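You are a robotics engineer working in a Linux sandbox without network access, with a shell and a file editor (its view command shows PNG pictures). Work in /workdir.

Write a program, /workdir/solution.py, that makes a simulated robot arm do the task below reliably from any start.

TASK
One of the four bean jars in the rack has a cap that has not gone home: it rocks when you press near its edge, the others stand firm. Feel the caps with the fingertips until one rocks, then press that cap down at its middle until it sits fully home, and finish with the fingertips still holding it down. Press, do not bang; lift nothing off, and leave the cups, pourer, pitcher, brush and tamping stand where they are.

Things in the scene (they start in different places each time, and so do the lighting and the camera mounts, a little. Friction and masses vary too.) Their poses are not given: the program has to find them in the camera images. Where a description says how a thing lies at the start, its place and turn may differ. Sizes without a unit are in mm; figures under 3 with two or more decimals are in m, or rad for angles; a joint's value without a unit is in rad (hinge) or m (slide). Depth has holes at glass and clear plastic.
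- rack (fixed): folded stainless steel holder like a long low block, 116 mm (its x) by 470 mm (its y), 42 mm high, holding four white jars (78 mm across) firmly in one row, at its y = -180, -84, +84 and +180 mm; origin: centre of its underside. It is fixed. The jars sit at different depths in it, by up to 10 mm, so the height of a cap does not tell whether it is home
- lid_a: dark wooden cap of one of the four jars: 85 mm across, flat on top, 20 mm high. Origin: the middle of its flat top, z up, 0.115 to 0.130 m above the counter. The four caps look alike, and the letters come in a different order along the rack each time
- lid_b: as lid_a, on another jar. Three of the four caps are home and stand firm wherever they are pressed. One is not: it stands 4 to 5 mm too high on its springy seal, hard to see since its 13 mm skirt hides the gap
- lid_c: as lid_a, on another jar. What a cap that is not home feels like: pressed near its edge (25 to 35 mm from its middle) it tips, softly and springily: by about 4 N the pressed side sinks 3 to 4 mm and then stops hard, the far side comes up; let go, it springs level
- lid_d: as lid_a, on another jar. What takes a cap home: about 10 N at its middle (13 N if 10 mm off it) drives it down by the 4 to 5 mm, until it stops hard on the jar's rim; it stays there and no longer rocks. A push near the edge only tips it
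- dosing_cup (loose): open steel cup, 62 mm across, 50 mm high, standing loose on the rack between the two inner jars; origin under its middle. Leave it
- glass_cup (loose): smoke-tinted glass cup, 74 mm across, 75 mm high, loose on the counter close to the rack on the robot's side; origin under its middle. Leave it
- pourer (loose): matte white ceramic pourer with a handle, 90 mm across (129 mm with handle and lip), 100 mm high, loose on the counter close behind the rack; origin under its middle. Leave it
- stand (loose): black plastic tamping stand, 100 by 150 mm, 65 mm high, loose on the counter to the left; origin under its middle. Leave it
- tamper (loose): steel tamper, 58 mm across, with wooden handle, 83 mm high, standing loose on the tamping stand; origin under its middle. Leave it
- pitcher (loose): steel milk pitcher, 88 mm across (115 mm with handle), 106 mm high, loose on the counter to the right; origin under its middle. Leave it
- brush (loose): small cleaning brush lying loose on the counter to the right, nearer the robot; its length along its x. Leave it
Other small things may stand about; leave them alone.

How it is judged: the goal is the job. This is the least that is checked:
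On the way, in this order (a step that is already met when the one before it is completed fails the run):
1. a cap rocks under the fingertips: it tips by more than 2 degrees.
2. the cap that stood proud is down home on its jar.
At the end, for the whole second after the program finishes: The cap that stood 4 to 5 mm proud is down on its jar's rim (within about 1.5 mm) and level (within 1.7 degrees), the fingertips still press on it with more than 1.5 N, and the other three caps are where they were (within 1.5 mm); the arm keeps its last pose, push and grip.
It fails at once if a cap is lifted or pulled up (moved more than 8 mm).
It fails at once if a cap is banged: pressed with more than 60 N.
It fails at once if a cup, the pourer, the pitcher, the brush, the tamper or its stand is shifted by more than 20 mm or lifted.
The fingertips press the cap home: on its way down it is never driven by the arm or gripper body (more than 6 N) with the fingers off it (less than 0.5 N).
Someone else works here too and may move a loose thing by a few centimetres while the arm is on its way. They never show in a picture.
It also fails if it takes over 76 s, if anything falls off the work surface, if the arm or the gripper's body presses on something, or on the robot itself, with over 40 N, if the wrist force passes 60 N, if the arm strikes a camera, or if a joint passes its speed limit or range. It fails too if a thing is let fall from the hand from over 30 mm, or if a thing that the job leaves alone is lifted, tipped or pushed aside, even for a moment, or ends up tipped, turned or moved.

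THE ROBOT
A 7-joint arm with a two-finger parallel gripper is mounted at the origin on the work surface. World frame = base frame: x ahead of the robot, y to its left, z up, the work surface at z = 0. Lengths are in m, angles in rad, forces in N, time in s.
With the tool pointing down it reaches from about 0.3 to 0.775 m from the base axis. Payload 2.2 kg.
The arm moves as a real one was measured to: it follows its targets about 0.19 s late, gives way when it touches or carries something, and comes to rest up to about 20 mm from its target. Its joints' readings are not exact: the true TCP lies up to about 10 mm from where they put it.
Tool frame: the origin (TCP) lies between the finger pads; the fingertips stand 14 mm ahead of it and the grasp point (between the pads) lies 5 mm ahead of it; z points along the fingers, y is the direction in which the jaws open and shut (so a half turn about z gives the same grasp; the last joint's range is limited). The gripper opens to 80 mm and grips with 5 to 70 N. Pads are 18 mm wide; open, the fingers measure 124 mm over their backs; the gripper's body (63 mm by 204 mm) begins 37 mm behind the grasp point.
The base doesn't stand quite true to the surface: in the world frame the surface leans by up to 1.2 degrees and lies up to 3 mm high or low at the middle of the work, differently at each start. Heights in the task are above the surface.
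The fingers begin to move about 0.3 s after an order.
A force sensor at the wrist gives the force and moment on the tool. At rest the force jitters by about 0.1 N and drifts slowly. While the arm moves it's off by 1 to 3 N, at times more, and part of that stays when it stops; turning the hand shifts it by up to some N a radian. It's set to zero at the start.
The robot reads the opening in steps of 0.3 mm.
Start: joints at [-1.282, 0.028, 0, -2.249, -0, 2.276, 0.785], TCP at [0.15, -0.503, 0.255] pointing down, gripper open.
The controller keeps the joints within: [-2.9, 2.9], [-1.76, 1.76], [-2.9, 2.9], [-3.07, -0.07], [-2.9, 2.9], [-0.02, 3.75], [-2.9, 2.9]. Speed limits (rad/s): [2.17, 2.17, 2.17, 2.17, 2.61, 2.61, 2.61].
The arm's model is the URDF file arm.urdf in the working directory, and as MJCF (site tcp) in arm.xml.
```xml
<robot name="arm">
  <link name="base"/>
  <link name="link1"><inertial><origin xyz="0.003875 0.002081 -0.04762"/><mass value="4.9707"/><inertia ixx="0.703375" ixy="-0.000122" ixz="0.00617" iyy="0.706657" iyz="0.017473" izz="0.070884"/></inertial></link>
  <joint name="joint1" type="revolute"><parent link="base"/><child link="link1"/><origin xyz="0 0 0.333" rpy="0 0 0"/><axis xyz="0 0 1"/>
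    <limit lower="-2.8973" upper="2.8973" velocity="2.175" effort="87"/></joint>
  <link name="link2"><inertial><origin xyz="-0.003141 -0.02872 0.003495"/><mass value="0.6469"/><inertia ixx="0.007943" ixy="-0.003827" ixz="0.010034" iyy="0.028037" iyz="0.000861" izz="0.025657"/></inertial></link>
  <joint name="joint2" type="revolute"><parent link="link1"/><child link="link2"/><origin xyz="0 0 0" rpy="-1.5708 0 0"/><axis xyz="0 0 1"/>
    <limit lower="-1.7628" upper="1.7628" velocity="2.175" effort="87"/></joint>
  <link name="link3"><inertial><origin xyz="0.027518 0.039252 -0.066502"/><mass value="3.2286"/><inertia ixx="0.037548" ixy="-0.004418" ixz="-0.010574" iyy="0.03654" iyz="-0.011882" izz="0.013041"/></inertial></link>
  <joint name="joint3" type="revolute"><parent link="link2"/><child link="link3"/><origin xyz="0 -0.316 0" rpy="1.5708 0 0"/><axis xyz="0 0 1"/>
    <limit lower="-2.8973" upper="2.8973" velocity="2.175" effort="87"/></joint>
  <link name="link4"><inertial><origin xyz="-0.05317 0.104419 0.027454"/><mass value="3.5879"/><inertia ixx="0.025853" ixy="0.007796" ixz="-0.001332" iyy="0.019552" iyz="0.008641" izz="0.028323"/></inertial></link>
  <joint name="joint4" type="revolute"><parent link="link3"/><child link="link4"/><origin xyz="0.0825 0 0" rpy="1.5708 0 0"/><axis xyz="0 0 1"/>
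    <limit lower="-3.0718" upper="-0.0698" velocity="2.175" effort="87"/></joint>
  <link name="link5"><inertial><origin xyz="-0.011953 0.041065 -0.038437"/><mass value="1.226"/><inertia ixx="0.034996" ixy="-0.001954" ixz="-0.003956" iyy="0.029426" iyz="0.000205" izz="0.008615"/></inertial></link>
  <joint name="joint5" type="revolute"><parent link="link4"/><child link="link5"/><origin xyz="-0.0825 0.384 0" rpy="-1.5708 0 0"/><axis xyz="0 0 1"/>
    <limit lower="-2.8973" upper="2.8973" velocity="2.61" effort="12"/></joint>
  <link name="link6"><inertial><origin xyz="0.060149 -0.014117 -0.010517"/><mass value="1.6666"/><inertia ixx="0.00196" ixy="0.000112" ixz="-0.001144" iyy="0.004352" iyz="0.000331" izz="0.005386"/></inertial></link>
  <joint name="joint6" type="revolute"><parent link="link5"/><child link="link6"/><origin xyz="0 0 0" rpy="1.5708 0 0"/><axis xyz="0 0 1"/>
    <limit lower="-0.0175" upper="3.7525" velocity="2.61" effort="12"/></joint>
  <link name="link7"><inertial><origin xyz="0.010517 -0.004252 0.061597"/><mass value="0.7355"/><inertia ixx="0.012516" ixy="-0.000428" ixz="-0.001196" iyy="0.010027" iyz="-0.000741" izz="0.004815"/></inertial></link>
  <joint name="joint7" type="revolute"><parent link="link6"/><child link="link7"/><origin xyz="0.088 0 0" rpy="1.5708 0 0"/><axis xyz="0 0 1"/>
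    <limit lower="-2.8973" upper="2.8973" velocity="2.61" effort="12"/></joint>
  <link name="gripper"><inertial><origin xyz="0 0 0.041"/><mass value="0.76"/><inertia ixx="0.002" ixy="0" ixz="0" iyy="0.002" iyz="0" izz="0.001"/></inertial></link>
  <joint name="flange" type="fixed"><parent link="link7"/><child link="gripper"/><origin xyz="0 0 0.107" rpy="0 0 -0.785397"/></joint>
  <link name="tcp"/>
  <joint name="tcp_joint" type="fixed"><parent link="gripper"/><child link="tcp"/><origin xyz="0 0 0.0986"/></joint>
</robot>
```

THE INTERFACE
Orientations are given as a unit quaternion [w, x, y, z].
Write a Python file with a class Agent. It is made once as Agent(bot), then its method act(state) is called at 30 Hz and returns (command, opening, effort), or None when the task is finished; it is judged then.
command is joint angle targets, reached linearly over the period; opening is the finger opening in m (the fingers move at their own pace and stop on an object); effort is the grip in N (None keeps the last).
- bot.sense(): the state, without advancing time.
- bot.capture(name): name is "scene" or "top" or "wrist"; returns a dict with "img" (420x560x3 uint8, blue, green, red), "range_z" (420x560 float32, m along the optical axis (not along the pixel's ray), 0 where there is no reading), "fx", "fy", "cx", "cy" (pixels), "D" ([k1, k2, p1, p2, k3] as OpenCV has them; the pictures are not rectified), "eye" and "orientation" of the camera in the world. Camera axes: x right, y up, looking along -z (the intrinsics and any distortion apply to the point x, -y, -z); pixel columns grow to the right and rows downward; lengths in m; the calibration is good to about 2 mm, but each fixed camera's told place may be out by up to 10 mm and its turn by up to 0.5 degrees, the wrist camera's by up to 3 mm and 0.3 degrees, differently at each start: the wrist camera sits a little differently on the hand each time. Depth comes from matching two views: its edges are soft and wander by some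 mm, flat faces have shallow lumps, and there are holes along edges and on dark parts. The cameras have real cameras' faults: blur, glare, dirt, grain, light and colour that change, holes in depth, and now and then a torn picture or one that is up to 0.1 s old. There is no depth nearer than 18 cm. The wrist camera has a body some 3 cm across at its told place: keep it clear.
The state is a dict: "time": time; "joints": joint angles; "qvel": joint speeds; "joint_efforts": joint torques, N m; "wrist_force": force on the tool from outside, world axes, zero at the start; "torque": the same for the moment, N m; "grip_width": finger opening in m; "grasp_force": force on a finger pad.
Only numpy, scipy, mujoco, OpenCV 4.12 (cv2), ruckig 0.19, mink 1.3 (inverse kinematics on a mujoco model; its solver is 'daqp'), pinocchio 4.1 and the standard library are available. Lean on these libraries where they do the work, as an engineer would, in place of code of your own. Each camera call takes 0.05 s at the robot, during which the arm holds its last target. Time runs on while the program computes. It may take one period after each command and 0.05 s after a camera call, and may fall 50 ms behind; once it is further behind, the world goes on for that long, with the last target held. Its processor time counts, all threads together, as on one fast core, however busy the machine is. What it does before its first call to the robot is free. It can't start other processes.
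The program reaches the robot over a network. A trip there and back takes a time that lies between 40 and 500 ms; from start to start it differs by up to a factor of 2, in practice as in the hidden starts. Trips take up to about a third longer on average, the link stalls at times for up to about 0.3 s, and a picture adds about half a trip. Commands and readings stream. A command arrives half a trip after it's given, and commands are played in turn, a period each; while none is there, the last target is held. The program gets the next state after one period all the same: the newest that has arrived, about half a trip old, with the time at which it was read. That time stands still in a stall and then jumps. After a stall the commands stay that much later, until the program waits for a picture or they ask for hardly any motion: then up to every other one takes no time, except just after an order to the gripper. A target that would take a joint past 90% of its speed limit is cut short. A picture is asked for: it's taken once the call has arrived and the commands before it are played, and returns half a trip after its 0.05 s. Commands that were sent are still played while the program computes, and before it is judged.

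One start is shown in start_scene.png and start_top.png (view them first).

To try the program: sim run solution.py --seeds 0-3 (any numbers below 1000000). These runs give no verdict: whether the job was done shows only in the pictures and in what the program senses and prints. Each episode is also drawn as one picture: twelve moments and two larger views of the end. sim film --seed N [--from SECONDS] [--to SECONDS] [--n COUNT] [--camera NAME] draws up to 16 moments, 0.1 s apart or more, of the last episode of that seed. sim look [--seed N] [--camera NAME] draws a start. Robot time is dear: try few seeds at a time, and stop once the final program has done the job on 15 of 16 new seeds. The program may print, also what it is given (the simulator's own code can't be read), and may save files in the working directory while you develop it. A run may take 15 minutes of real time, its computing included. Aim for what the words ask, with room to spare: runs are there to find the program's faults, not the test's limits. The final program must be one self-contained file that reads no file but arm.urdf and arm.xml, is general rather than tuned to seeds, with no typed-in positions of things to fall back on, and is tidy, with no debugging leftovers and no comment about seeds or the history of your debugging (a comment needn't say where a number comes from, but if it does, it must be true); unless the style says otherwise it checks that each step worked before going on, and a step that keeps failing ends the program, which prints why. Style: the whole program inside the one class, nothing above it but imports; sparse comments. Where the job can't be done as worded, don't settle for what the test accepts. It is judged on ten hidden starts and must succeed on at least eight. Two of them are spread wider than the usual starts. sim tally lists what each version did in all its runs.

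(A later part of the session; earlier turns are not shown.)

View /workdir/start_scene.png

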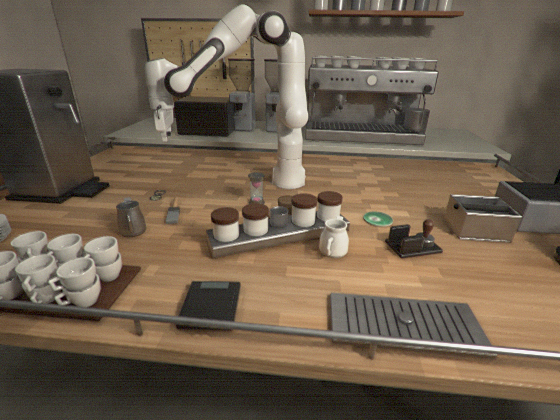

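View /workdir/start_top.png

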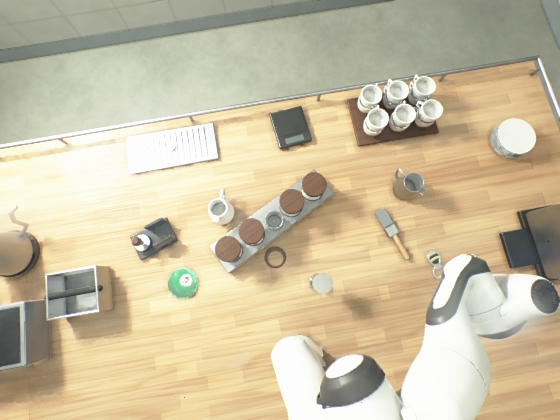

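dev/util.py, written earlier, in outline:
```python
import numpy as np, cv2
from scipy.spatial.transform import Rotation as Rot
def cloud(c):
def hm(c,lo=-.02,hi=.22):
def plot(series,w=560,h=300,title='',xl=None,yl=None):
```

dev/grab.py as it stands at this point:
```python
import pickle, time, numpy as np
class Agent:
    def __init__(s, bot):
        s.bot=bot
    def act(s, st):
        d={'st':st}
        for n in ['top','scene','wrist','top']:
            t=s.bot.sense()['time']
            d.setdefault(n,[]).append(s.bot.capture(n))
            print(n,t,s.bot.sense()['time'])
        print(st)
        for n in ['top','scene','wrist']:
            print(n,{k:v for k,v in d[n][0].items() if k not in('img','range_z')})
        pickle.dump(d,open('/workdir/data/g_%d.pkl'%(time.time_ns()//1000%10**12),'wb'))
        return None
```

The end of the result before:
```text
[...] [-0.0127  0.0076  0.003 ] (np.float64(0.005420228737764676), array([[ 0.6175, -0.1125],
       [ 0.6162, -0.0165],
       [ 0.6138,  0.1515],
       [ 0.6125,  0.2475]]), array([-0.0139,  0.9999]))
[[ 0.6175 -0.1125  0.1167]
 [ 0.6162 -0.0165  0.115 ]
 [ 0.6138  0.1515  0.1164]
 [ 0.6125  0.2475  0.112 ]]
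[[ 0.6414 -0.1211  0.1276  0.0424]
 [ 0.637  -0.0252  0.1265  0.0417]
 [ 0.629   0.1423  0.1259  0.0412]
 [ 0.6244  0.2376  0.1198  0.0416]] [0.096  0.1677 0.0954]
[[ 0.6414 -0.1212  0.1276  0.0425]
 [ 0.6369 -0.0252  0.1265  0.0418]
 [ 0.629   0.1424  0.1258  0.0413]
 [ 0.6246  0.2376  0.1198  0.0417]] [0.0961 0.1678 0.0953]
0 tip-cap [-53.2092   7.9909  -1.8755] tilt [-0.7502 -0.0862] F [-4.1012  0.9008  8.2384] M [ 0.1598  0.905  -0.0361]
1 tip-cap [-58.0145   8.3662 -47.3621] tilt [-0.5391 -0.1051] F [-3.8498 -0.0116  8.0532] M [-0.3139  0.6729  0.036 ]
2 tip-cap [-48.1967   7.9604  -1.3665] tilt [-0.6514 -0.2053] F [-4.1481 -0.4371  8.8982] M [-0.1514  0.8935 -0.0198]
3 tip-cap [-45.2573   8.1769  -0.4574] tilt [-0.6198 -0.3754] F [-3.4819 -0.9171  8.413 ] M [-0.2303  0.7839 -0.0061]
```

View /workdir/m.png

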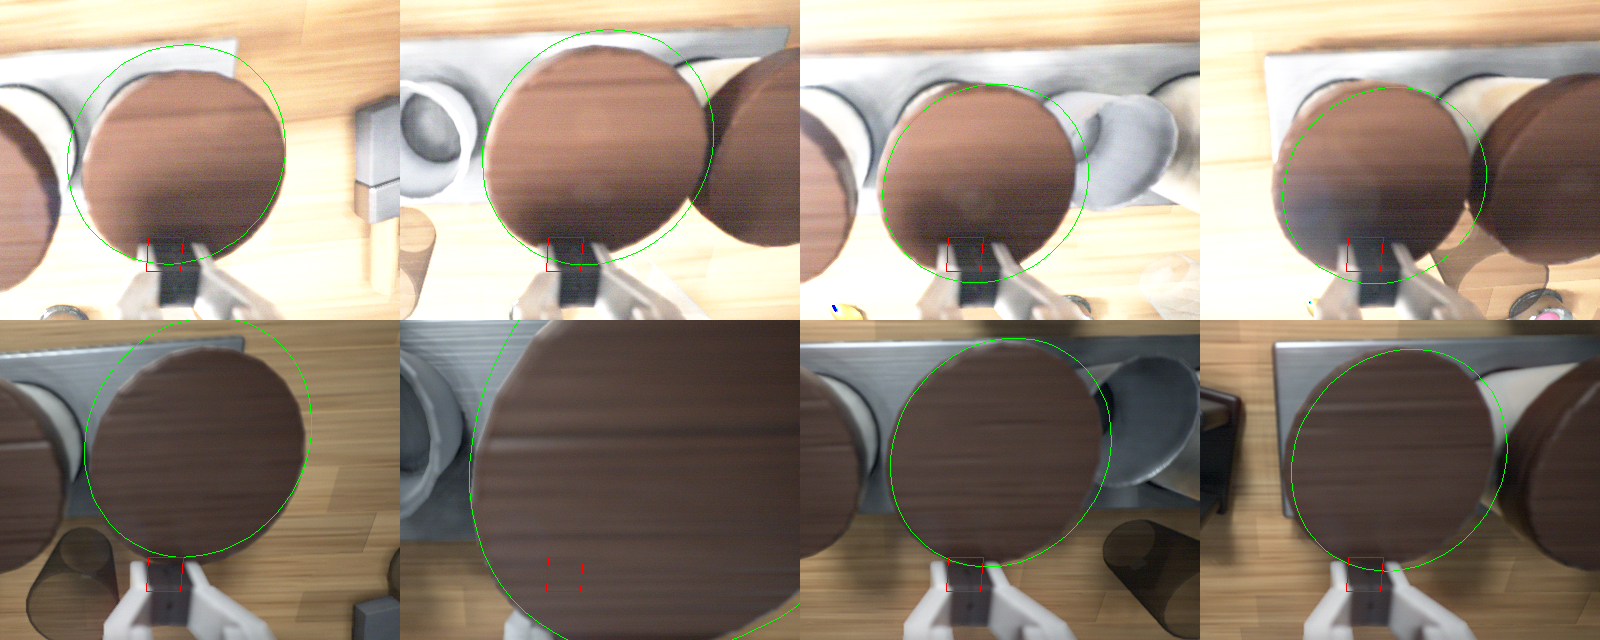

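```bash
cd /workdir; cat > solution.py <<'E'
import cv2
import mink
import mujoco
import numpy as np
import ruckig
from scipy.optimize import least_squares
from scipy.spatial.transform import Rotation


class Agent:
    """Feels the jar caps near their edges, then presses the one that rocks home and holds it."""

    DT = 1 / 30
    DEADLINE = 73.0
    TIP = 0.014  # fingertips ahead of the TCP
    GRIP = 40.0

    ROW = np.array([-0.180, -0.084, 0.084, 0.180])
    CAP_RADIUS = 0.0425
    CAP_HEIGHT = 0.1225
    AREA = np.array([[0.2, -0.65], [0.9, 0.65]])  # part of the counter that is searched
    CELL = 0.005

    LOOK_HEIGHT = 0.12  # keeps the cap beyond the wrist camera's least depth
    EDGE = 0.033
    CREEP = 0.010
    TOUCH_FORCE = 1.0
    FEEL_FORCE = 6.0
    HOME_FORCE = 20.0
    ROCK_GIVE = 0.0018
    HOME_GIVE = 0.0025

    class Failure(Exception):
        pass

    def __init__(self, bot):
        self.bot = bot
        self.model = mujoco.MjModel.from_xml_path("arm.xml")
        self.measured = mink.Configuration(self.model)
        self.commanded = mink.Configuration(self.model)
        self.hand_task = mink.FrameTask("tcp", "site", 1.0, 0.5, lm_damping=1e-3)
        self.elbow_task = mink.PostureTask(self.model, cost=[0, 0, 0.05, 0, 0, 0, 0])
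        self.elbow_task.set_target(np.zeros(7))
        self.limits = [mink.ConfigurationLimit(self.model, min_distance_from_limits=0.05),
                       mink.VelocityLimit(self.model, {f"joint{i}": 1.7 for i in range(1, 8)})]
        self.aim = None  # commanded fingertip x, y, z and hand yaw
        self.job = self.run()

    def act(self, state):
        self.state = state
        self.force = np.array(state["wrist_force"])
        self.measured.update(state["joints"])
        hand = self.measured.get_transform_frame_to_world("tcp", "site")
        self.tip = hand.apply(np.array([0, 0, self.TIP]))
        if self.aim is None:
            self.commanded.update(state["joints"])
            self.aim = np.r_[self.tip, hand.rotation().compute_yaw_radians()]
        try:
            if state["time"] > self.DEADLINE:
                raise self.Failure("out of time")
            next(self.job)
        except StopIteration:
            return None
        except self.Failure as reason:
            print(f"Stopped: {reason}")
            return None
        return self.joint_targets(), 0.0, self.GRIP

    # The job. Each step is a generator that yields once per control period.

    def run(self):
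        caps, yaw = yield from self.find_rack()
        to_edge = -self.EDGE * np.array([np.cos(yaw), np.sin(yaw), 0])
        for index in (0, 1, 2, 3, 2, 1, 0):
            seen = yield from self.look_at_cap(caps[index], to_edge, yaw)
            caps += seen - caps[index]
            if (yield from self.rocks(seen + to_edge, index)):
                if (yield from self.press_home(seen)):
                    print(f"Cap {index + 1} is home and held down.")
                    return
        raise self.Failure("found no cap that rocks and goes home")

    def find_rack(self):
        for _ in range(5):
            row = self.fit_row(self.point_cloud("top"))
            if row is not None:
                return row
            yield from self.wait(0.2)
        raise self.Failure("the top camera does not show a row of four caps")

    def look_at_cap(self, guess, to_edge, yaw):
        """Measuring from right above the cap cancels most of the joint readings' error."""
        for attempt in range(4):
            above = guess + to_edge + [0, 0, self.LOOK_HEIGHT + 0.015 * attempt]
            yield from self.glide(np.r_[above, yaw])
            yield from self.settle()
            cap = self.fit_cap(self.point_cloud("wrist"), guess)
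            if cap is not None:
                return cap
        raise self.Failure("the wrist camera does not show the cap below it")

    def rocks(self, spot, index):
        for _ in range(3):
            trace = yield from self.press(spot, self.FEEL_FORCE)
            yield from self.lift(spot)
            if trace is None:
                continue
            least, most = self.give(trace)
            print(f"Cap {index + 1} gives {1e3 * least:.1f} to {1e3 * most:.1f} mm near its edge.")
            if least > self.ROCK_GIVE or most < self.ROCK_GIVE:
                return least > self.ROCK_GIVE
        raise self.Failure(f"no clear feel of cap {index + 1}")

    def press_home(self, middle):
        trace = yield from self.press(middle, self.HOME_FORCE)
        print(self.give(trace))
        return True

    # Touch

    def press(self, spot, limit):
        """Lowers the fingertips onto spot until they push with limit.

        Returns rows of (height, push), or None if they did not land there.
        """
        free = [self.force]
        trace = []
        speed = 0.0
        while len(trace) < 3 or min(push for _, push in trace[-3:]) < limit:
            load = self.force - np.median(free[-20:], axis=0)
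            height = self.tip[2] - spot[2]
            if height < -0.015 or self.aim[2] < spot[2] - 0.09:
                return None
            if height > 0.007 and load[2] < self.TOUCH_FORCE:
                free.append(self.force)
            if height < 0.007 and load[2] > self.TOUCH_FORCE:
                self.aim[:2] += 0.001 * load[:2] * self.DT  # yield sideways, so the push is straight down
            else:
                self.aim[:2] += 1.2 * (spot[:2] - self.tip[:2]) * self.DT
            gap = min(self.tip[2], self.aim[2]) - spot[2]
            speed = min(speed + 0.4 * self.DT, np.clip(1.8 * (gap - 0.007), self.CREEP, 0.1))
            self.aim[2] -= speed * self.DT
            trace.append((self.tip[2], load[2]))
            yield
        rest = np.median(free[-20:], axis=0)[2]
        for _ in range(round(0.4 / self.DT)):
            trace.append((self.tip[2], self.force[2] - rest))
            yield
        if np.linalg.norm(self.tip[:2] - spot[:2]) > 0.006 or self.tip[2] - spot[2] > 0.012:
            return None
        return np.array(trace)

    def give(self, trace):
        """Bounds on how far the cap sank between the first touch and FEEL_FORCE."""
        height, push = trace.T
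        last_free = np.flatnonzero(push < self.TOUCH_FORCE)[-1]
        bottom = height[last_free:][push[last_free:] >= self.FEEL_FORCE][0]
        return height[last_free + 1] - bottom, height[last_free] - bottom

    # Motion

    def joint_targets(self):
        down = mink.SO3.from_rpy_radians(np.pi, 0, self.aim[3])
        self.hand_task.set_target(mink.SE3.from_rotation_and_translation(down, self.aim[:3] + [0, 0, self.TIP]))
        tasks = [self.hand_task, self.elbow_task]
        velocity = mink.solve_ik(self.commanded, tasks, self.DT, "daqp", damping=1e-6, limits=self.limits)
        self.commanded.integrate_inplace(velocity, self.DT)
        return self.commanded.q

    def glide(self, goal, speed=0.4):
        planner = ruckig.Ruckig(4, self.DT)
        move, step = ruckig.InputParameter(4), ruckig.OutputParameter(4)
        move.current_position, move.target_position = list(self.aim), list(goal)
        move.max_velocity = [speed] * 3 + [1.0]
        move.max_acceleration = [1.0] * 3 + [2.5]
        move.max_jerk = [5.0] * 3 + [12.0]
        move.synchronization = ruckig.Synchronization.Phase
        result = ruckig.Result.Working
        while result == ruckig.Result.Working:
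            result = planner.update(move, step)
            step.pass_to_input(move)
            self.aim = np.array(step.new_position)
            yield

    def lift(self, spot):
        yield from self.glide(np.r_[self.aim[:2], spot[2] + 0.05, self.aim[3]], 0.15)

    def wait(self, seconds):
        for _ in range(round(seconds / self.DT)):
            yield

    def settle(self):
        yield from self.wait(0.4)
        for _ in range(round(1.5 / self.DT)):
            if np.abs(self.state["qvel"]).max() < 0.02:
                return
            yield

    # Vision

    def point_cloud(self, camera):
        shot = self.bot.capture(camera)
        rows, columns = np.nonzero(shot["range_z"] > 0)
        if len(rows) == 0:
            return np.empty((0, 3))
        matrix = np.array([[shot["fx"], 0, shot["cx"]], [0, shot["fy"], shot["cy"]], [0, 0, 1]])
        pixels = np.c_[columns, rows].astype(np.float32)[:, None]
        x, y = cv2.undistortPoints(pixels, matrix, np.array(shot["D"]))[:, 0].T
        points = np.c_[x, -y, -np.ones_like(x)] * shot["range_z"][rows, columns, None]
        points = shot["eye"] + Rotation.from_quat(shot["orientation"], scalar_first=True).apply(points)
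        return points[np.all((points[:, :2] > self.AREA[0]) & (points[:, :2] < self.AREA[1]), axis=1)]

    def disc_map(self, points):
        """Scores each cell of the counter by how well the points around it form a cap-sized disc."""
        filled = np.zeros(np.ceil((self.AREA[1] - self.AREA[0]) / self.CELL).astype(int) + 1, np.float32)
        filled[tuple(((points[:, :2] - self.AREA[0]) / self.CELL).astype(int).T)] = 1
        radius = np.hypot(*np.mgrid[-12:13, -12:13]) * self.CELL
        disc, ring = radius < self.CAP_RADIUS, (radius > 0.048) & (radius < 0.060)
        centres = self.AREA[0] + (np.moveaxis(np.indices(filled.shape), 0, -1) + 0.5) * self.CELL
        return cv2.filter2D(filled, -1, disc / disc.sum() - ring / ring.sum()), centres

    def fit_row(self, points):
        """The four cap tops, from the robot's right to its left, and the rack's yaw."""
        if len(points) < 1000:
            return None
        basis = np.c_[points[:, :2], np.ones(len(points))]
        counter = np.array([0, 0, np.median(points[:, 2])])
        for tolerance in (0.03, 0.015, 0.008):
            flat = np.abs(points[:, 2] - basis @ counter) < tolerance
            counter = np.linalg.lstsq(basis[flat], points[flat, 2], rcond=None)[0]
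        score, centres = self.disc_map(points[np.abs(points[:, 2] - basis @ counter - self.CAP_HEIGHT) < 0.02])
        padded = np.pad(score, 40)
        candidates = np.argwhere(padded > 0.3)
        if len(candidates) == 0:
            return None
        best, row = 0.45, None
        for yaw in np.radians(np.arange(-90, 90)):
            offsets = np.outer(self.ROW, [-np.sin(yaw), np.cos(yaw)])
            for anchor in offsets[1:3]:
                cells = candidates[:, None] + np.round((offsets - anchor) / self.CELL).astype(int)
                cells = np.clip(cells, 0, np.array(padded.shape) - 1)
                fit = padded[cells[..., 0], cells[..., 1]].mean(axis=1)
                if fit.max() > best:
                    best = fit.max()
                    xy = centres[tuple(candidates[fit.argmax()] - 40)] + offsets - anchor
                    row = np.c_[xy, xy @ counter[:2] + counter[2] + self.CAP_HEIGHT], yaw
        return row

    def fit_cap(self, points, guess):
        """The middle of the cap top nearest to guess, from a circle fitted to its rim."""
        points = points[np.abs(points[:, 2] - guess[2]) < 0.025]
        score, centres = self.disc_map(points)
        score[np.linalg.norm(centres - guess[:2], axis=-1) > 0.045] = 0
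        if score.max() < 0.3:
            return None
        middle = centres[np.unravel_index(score.argmax(), score.shape)]
        top = np.median(points[np.linalg.norm(points[:, :2] - middle, axis=1) < 0.035, 2])
        face = points[np.abs(points[:, 2] - top) < 0.004, :2]
        for _ in range(2):
            near = face[np.linalg.norm(face - middle, axis=1) < 0.050]
            if len(near) < 300:
                return None
            dx, dy = (near - middle).T
            sector = np.floor(np.degrees(np.arctan2(dy, dx)) / 10)
            reach = np.hypot(dx, dy)
            rim = np.array([near[np.argmax(reach * (sector == s))] for s in np.unique(sector)])
            circle = least_squares(lambda c: np.linalg.norm(rim - c[:2], axis=1) - c[2],
                                   [*middle, self.CAP_RADIUS], loss="cauchy", f_scale=0.001)
            middle = circle.x[:2]
        if abs(circle.x[2] - self.CAP_RADIUS) > 0.004 or np.sum(np.abs(circle.fun) < 0.002) < 24:
            return None
        return np.r_[middle, top]
E
cat > dev/mk.py <<'E'
# builds a logging copy of solution.py
import sys
src=open('solution.py').read().replace('class Agent:','class Base:')
src+='''

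import pickle, time
class Agent(Base):
    def __init__(s,bot):
        s.log=[];s.pics=[];s.presses=[];s.real=bot
        class B:
            def capture(_,n):
                c=bot.capture(n);s.pics.append((n,s.state['time'],c));return c
        super().__init__(B())
    def fit_cap(s,p,g):
        r=super().fit_cap(p,g)
        print('t=%.1f look'%s.state['time'],None if r is None else (np.round(r,4),np.round((r-g)*1e3,1)));return r
    def press(s,spot,limit):
        i=len(s.log)
        r=yield from super().press(spot,limit)
        s.presses.append(dict(i=i,j=len(s.log),spot=spot.copy(),limit=limit,r=r,pic=s.real.capture('wrist')))
        print('t=%.1f press'%s.state['time'],np.round((s.tip-spot)*1e3,1),np.round(s.force,1),r is not None)
        return r
    def run(s):
        yield from super().run()
        EXTRA
    def act(s,st):
        r=super().act(st)
        s.log.append(dict(st,tip=s.tip,aim=s.aim.copy()))
        if r is None: pickle.dump((s.log,s.pics,s.presses),open('/workdir/data/r_%d.pkl'%(time.time_ns()//1000%10**12),'wb'))
        return r
'''.replace('EXTRA','''p=s.presses[-1]['spot'];e=s.presses[-2]['spot']
        yield from s.wait(1.0)
        print('hold',s.force)
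        yield from s.lift(p)
        yield from s.glide(np.r_[e+[0,0,.06],s.aim[3]])
        print('recheck rocks:',(yield from s.rocks(e,8)))''' if 'recheck' in sys.argv else 'pass')
open('dev/logged.py','w').write(src)
E
cat > dev/v4.py <<'E'
import sys;sys.path.insert(0,'dev')
from util import *
import pickle,glob
def proj(c,P):
    X=Rot.from_quat(c['orientation'],scalar_first=True).inv().apply(P-c['eye'])
    return np.c_[c['cx']+c['fx']*X[:,0]/-X[:,2],c['cy']+c['fy']*X[:,1]/X[:,2]]
rows=[];pr=[]
pad=lambda r,w:np.hstack(r+[np.full((r[0].shape[0],w-sum(x.shape[1] for x in r),3),255,np.uint8)])
for f in sorted(glob.glob('data/r_*'))[-int(sys.argv[1]):]:
    log,pics,ps=pickle.load(open(f,'rb'));print(f,log[-1]['time'])
    g=lambda k:np.array([l[k] for l in log])
    t,tip,aim,F=g('time'),g('tip')*1e3,g('aim')*1e3,g('wrist_force')
    r=[];r2=[];ims=[]
    for p in ps[-6:]:
        k=np.arange(p['i'],p['j']);k=k[tip[k,2]-p['spot'][2]*1e3<14];d=tip[k]-p['spot']*1e3
        r.append(plot([(d[:,2],F[k,2])],300,220,title='F vs z'))
        r2.append(plot([(t[k],d[:,j]) for j in range(3)]+[(t[k],F[k,j]-F[k[0],j]) for j in range(3)],300,220))
        ims.append(p['pic']['img'][60:400,190:490])
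    rows+=[pad(r,1801)]+([pad(r2,1801)] if len(sys.argv)<3 else []);pr.append(pad(ims,1801))
cv2.imwrite('m.png',np.vstack(rows));cv2.imwrite('m2.png',np.vstack(pr))
E
python dev/mk.py recheck; sim run dev/logged.py --seeds 0-3; python dev/v4.py 4
```

View /workdir/m.png

View /workdir/m2.png

```text
seed 0: ran (31.02 s, 0.11 s of it while the program computed)
  peaks (forces smoothed over 0.04 s; joint_speed as a share of its limit): {'wrist_N': 22.94, 'joint_speed': 0.31}
  printed:
    t=2.5 look (array([ 0.458 , -0.2325,  0.1235]), array([-1.2, -4. ,  1.2]))
    t=7.1 press [ 0.1 -0.  -1.7] [-5.6  1.3  9.8] True
    Cap 1 gives 0.2 to 0.4 mm near its edge.
    t=9.3 look (array([ 0.4619, -0.1354,  0.1331]), array([0.6, 1.1, 8.4]))
    t=14.4 press [ 0.8 -0.6 -5. ] [-4.8  1.1  9.5] True
    Cap 2 gives 3.0 to 3.3 mm near its edge.
    t=21.2 press [-0.   0.1 -6.1] [-8.3  1.1 22. ] True
    (np.float64(0.00011185605574570712), np.float64(0.0004009409451120882))
    Cap 2 is home and held down.
    hold [-8.47966455  1.14516868 21.99631068]
    t=28.4 press [ 0.7 -0.4 -6.2] [-7.3  0.9  9.8] True
    Cap 9 gives 0.3 to 0.6 mm near its edge.
    recheck rocks: False
seed 1: ran (32.26 s, 1.1 s of it while the program computed)
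  peaks (forces smoothed over 0.04 s; joint_speed as a share of its limit): {'wrist_N': 22.15, 'joint_speed': 0.44}
  printed:
    t=3.5 look (array([ 0.6359, -0.1239,  0.1268]), array([ 16.7, -10.4,  10.2]))
    t=8.2 press [ 0.3 -0.  -0.6] [-3.1  2.2  7.6] True
    Cap 1 gives 0.3 to 0.6 mm near its edge.
    t=10.4 look (array([ 0.6339, -0.0275,  0.1255]), array([-0.3,  0.4, -2. ]))
    t=15.5 press [ 0.   0.  -3.7] [-2.8  2.   8.7] True
    Cap 2 gives 2.7 to 2.8 mm near its edge.
    t=22.7 press [-1.  -1.9 -5.4] [-5.8  2.  21.4] True
    (np.float64(0.0001901353834593278), np.float64(0.00032811516207703617))
    Cap 2 is home and held down.
    hold [-5.76617962  2.12566852 21.44233638]
    t=30.0 press [-0.1  0.1 -4.9] [-3.6  1.6  8.3] True
    Cap 9 gives 0.3 to 0.6 mm near its edge.
    recheck rocks: False
seed 2: ran (48.63 s, 3.38 s of it while the program computed)
  peaks (forces smoothed over 0.04 s; joint_speed as a share of its limit): {'wrist_N': 22.71, 'joint_speed': 0.46}
  printed:
    t=5.7 look (array([ 0.5106, -0.1439,  0.1213]), array([-0.2, -6.8, -8. ]))
    t=10.3 press [ 0.1  0.  -1.3] [-3.8  1.7  9.8] True
    Cap 1 gives 0.2 to 0.4 mm near its edge.
    t=12.5 look (array([ 0.526 , -0.0478,  0.1203]), array([-1.3,  1.5, -2.7]))
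    t=17.0 press [ 0.1 -0.2 -1. ] [-4.   1.2  9.7] True
    Cap 2 gives 0.3 to 0.6 mm near its edge.
    t=19.4 look (array([0.5534, 0.1212, 0.1269]), array([-1.8,  3.6,  3.6]))
    t=23.9 press [ 0.1  0.  -1. ] [-3.8 -0.6  9.5] True
    Cap 3 gives 0.4 to 0.6 mm near its edge.
    t=26.1 look (array([0.5687, 0.2172, 0.1318]), array([-1.3,  1.4,  3.3]))
    t=31.7 press [ 0.6 -0.7 -4.5] [-2.8 -0.8 10.2] True
    Cap 4 gives 3.0 to 3.1 mm near its edge.
    t=39.0 press [-0.7  0.3 -5.7] [-5.7 -0.3 22.1] True
    (np.float64(0.00032262140600899936), np.float64(0.0005413752435394492))
    Cap 4 is home and held down.
    hold [-5.70194232 -0.32067417 22.08079434]
    t=46.3 press [-0.3 -0.1 -5.6] [-4.2 -1.2  8.5] True
    Cap 9 gives 0.5 to 0.8 mm near its edge.
    recheck rocks: False
seed 3: ran (48.59 s, 2.99 s of it while the program computed)
  peaks (forces smoothed over 0.04 s; joint_speed as a share of its limit): {'wrist_N': 22.99, 'joint_speed': 0.31}
  printed:
    t=5.3 look (array([ 0.534 , -0.2409,  0.1216]), array([8.1, 2.3, 0.1]))
    t=10.2 press [ 1.  -0.5 -2.1] [-4.3  1.7  9.8] True
    Cap 1 gives 0.3 to 0.5 mm near its edge.
    t=12.5 look (array([ 0.5263, -0.1444,  0.1244]), array([0.6, 0.8, 2.9]))
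    t=17.5 press [ 0.  -0.3 -1.9] [-5.6  1.2 11.9] True
    Cap 2 gives 0.3 to 0.7 mm near its edge.
    t=19.9 look (array([0.512 , 0.0257, 0.1228]), array([ 0.4,  2.8, -1.5]))
    t=24.8 press [-0.  -0.1 -1.8] [-5.  -0.1 10.2] True
    Cap 3 gives 0.2 to 0.4 mm near its edge.
    t=27.0 look (array([0.5029, 0.1234, 0.1304]), array([-0.8,  2.1,  7.7]))
    t=32.2 press [ 0.4 -0.2 -4.9] [-3.3 -0.7  9.1] True
    Cap 4 gives 2.6 to 2.8 mm near its edge.
    t=39.1 press [-0.3  0.7 -5.7] [-7.7  0.4 22. ] True
    (np.float64(0.00041600214647918854), np.float64(0.0006988442049605526))
    Cap 4 is home and held down.
    hold [-7.63865849  0.57288732 21.87246237]
    t=46.2 press [-0.2 -0.  -6.3] [-4.7 -1.   8. ] True
    Cap 9 gives 0.2 to 0.4 mm near its edge.
    recheck rocks: False
seed 0 drawn, picture: /workdir/pics/film_10_0.png
seed 1 drawn, picture: /workdir/pics/film_10_1.png
seed 2 drawn, picture: /workdir/pics/film_10_2.png
seed 3 drawn, picture: /workdir/pics/film_10_3.png
4 run
data/r_218383462289.pkl 29.65
data/r_218395593966.pkl 30.8917
data/r_218424245759.pkl 47.2667
data/r_218433549460.pkl 47.2083
```

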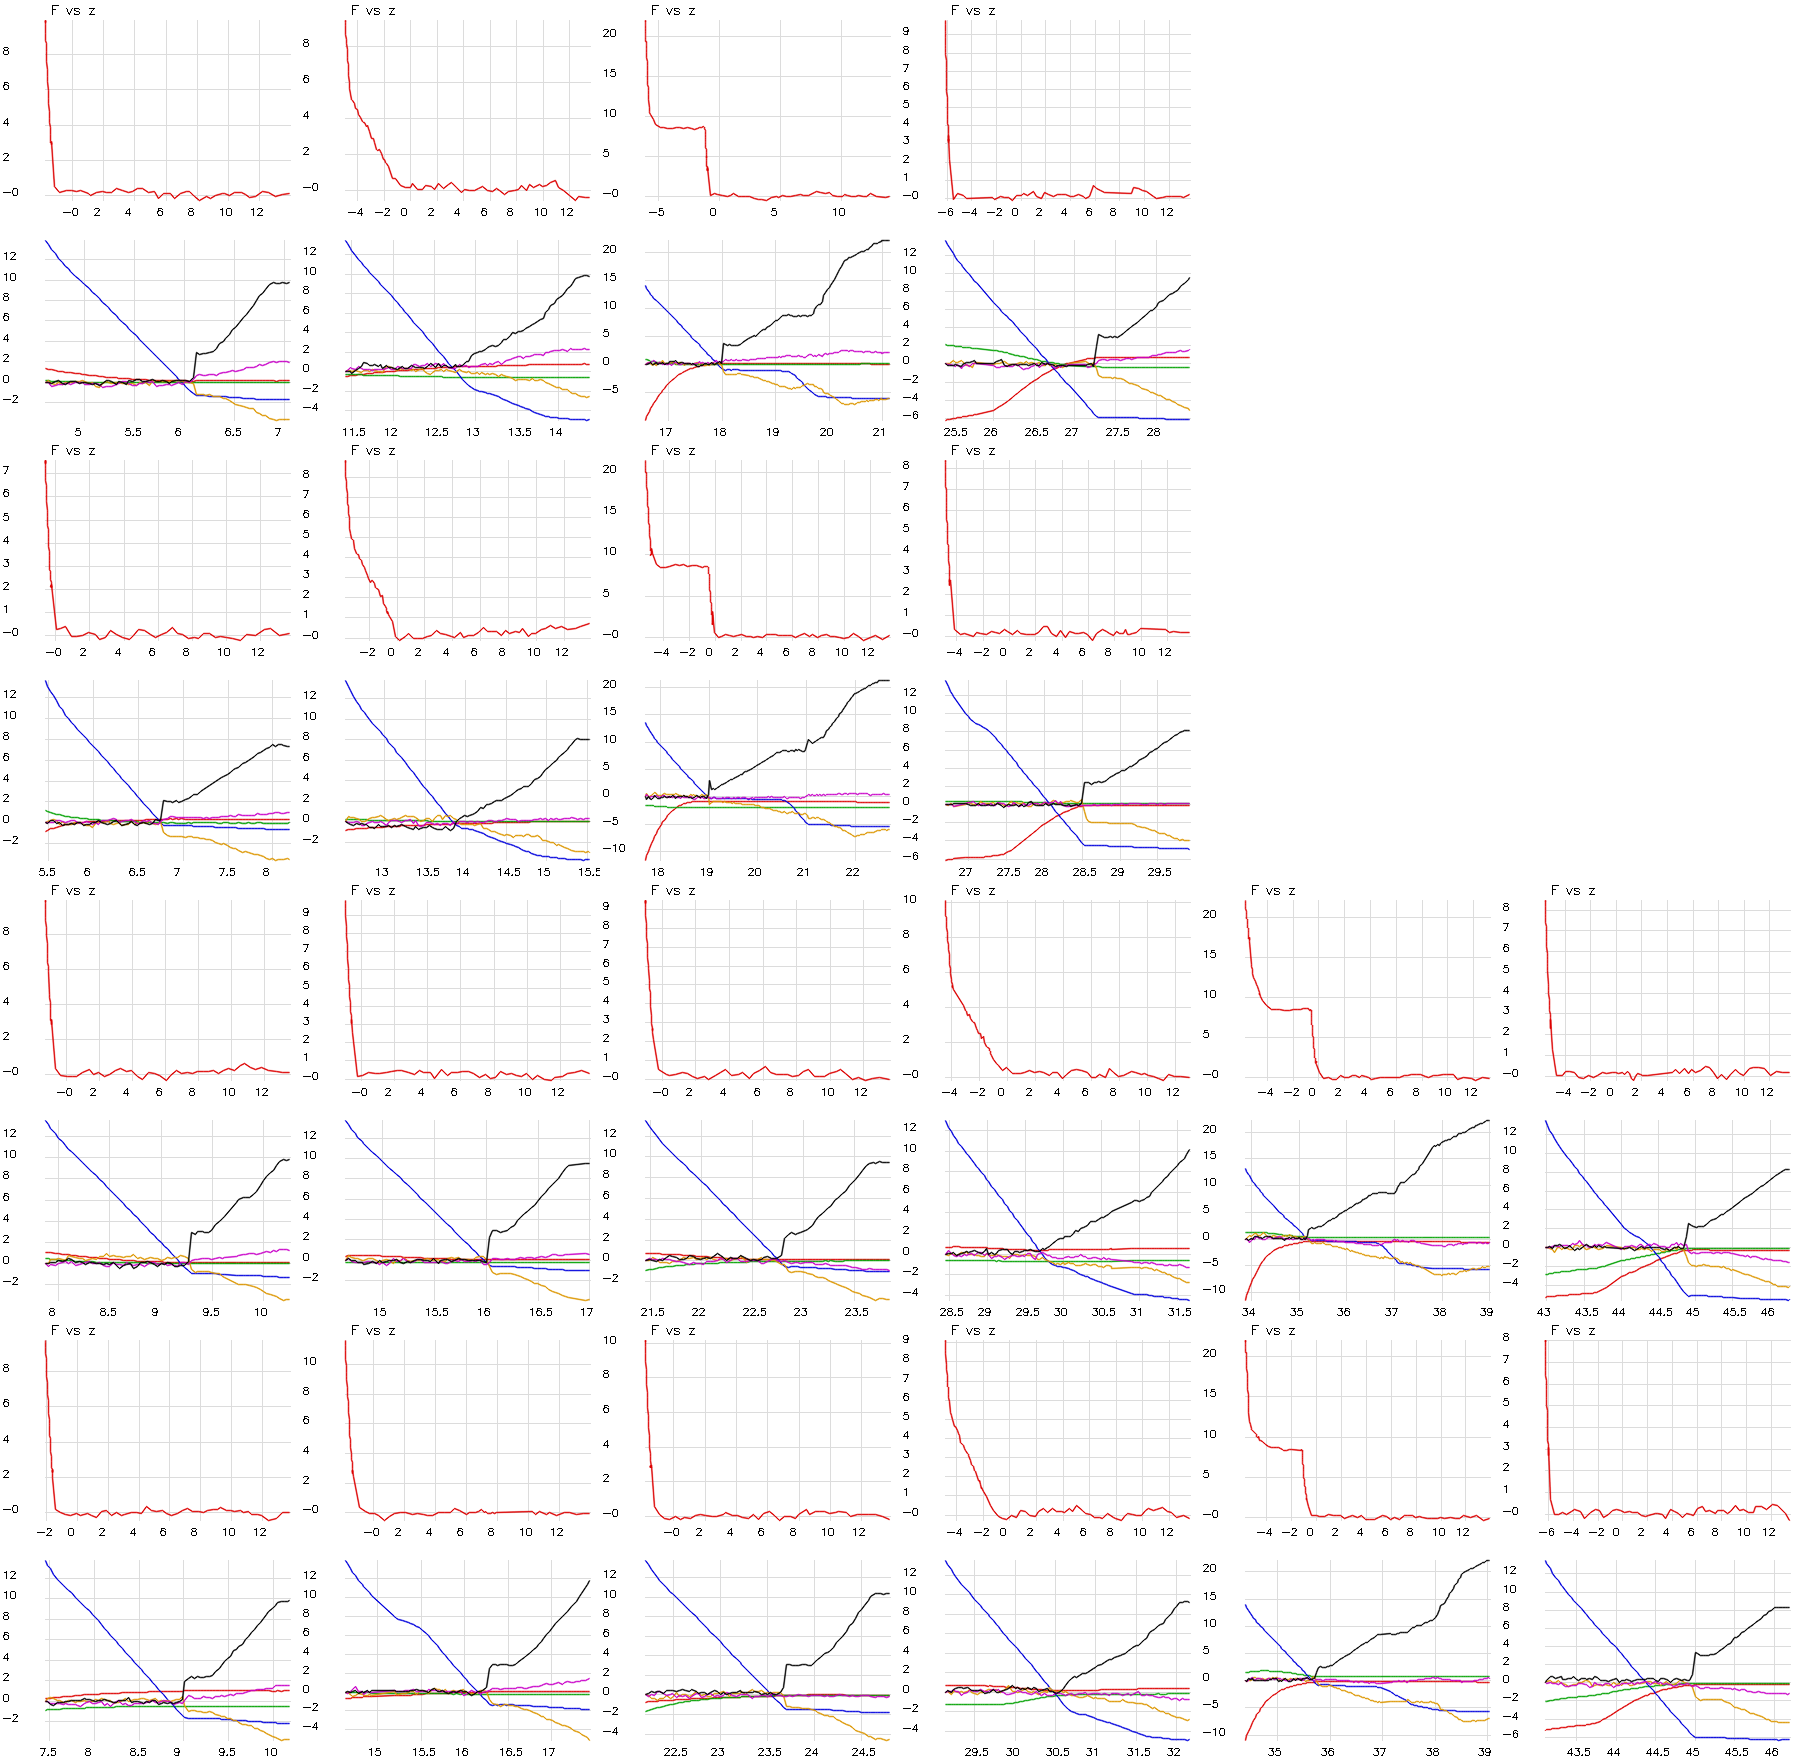

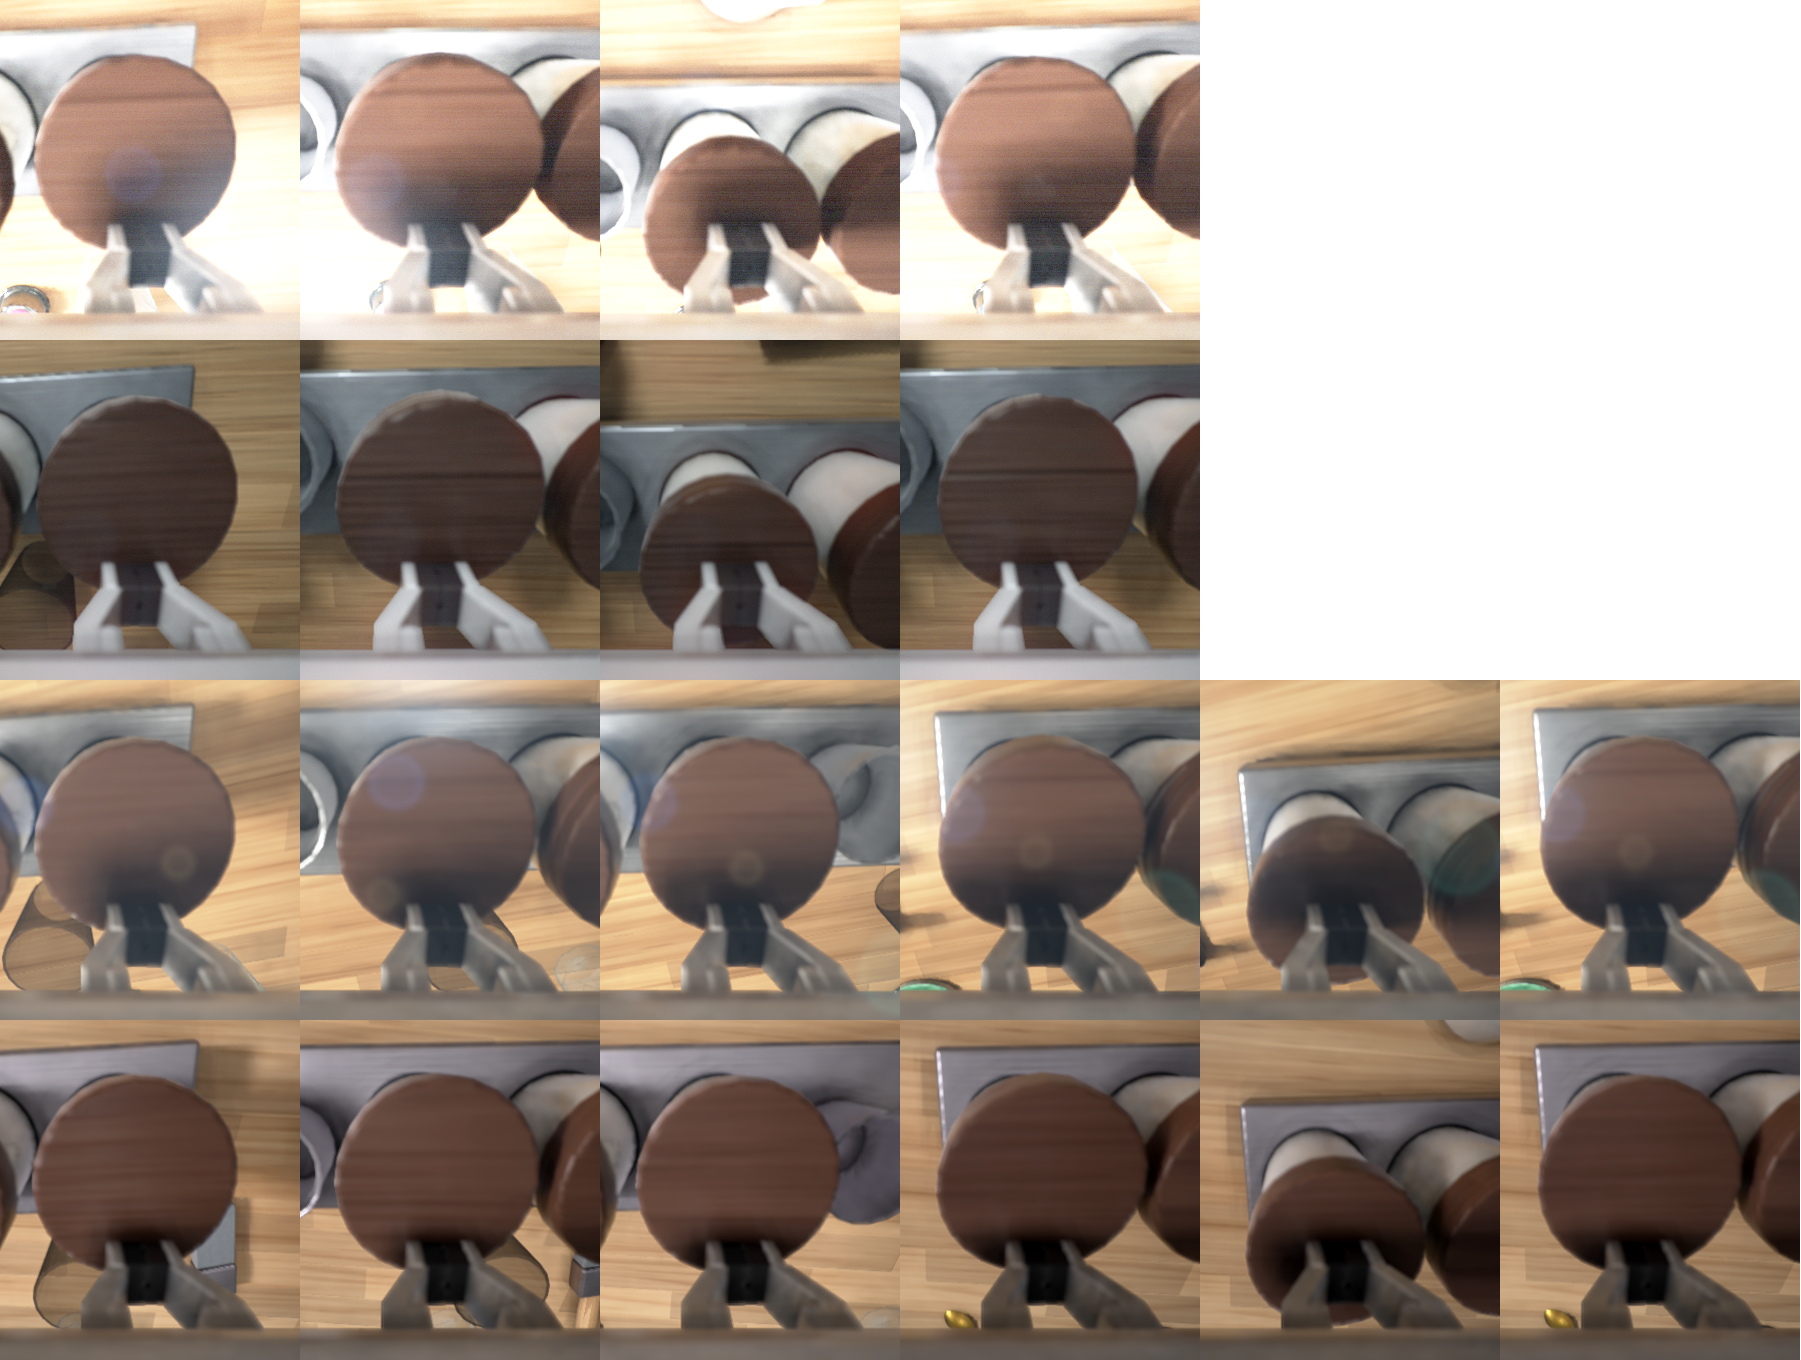

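```bash
cd /workdir; cat > dev/prof.py <<'E'
import sys;sys.path.insert(0,'.');sys.path.insert(0,'dev')
import pickle,glob,time,numpy as np
from solution import Agent
from util import cloud
for f in sorted(glob.glob('data/r_*'))[-4:]:
    log,pics,ps=pickle.load(open(f,'rb'))
    t=np.array([l['time'] for l in log]);d=np.diff(t);print([(i,round(t[i],2),round(d[i],2)) for i in np.flatnonzero(d>.3)])
    class B:
        def capture(s,n):return s.c
    b=B();A=Agent(b);b.c=pics[0][2]
    t0=time.process_time();P=A.point_cloud('top');t1=time.process_time();r=A.fit_row(P);t2=time.process_time()
    b.c=pics[1][2];Q=A.point_cloud('w');t3=time.process_time();A.fit_cap(Q,r[0][0]);t4=time.process_time()
    print(np.diff([t0,t1,t2,t3,t4]).round(3), 'tallest',np.sort(P[(P[:,0]>.3)&(P[:,2]<.4),2])[-20].round(3))
E
python dev/prof.py
```

```text
[(np.int64(825), np.float64(28.42), np.float64(0.47))]
[1.796 0.22  0.111 0.128] tallest 0.133
[(np.int64(0), np.float64(0.0), np.float64(1.24))]
[1.921 0.156 0.08  0.082] tallest 0.123
[(np.int64(0), np.float64(0.0), np.float64(3.42)), (np.int64(654), np.float64(26.07), np.float64(0.3))]
[1.95  0.176 0.083 0.126] tallest 0.141
[(np.int64(0), np.float64(0.0), np.float64(2.99)), (np.int64(488), np.float64(19.88), np.float64(0.35))]
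[1.813 0.156 0.081 0.081] tallest 0.129
```

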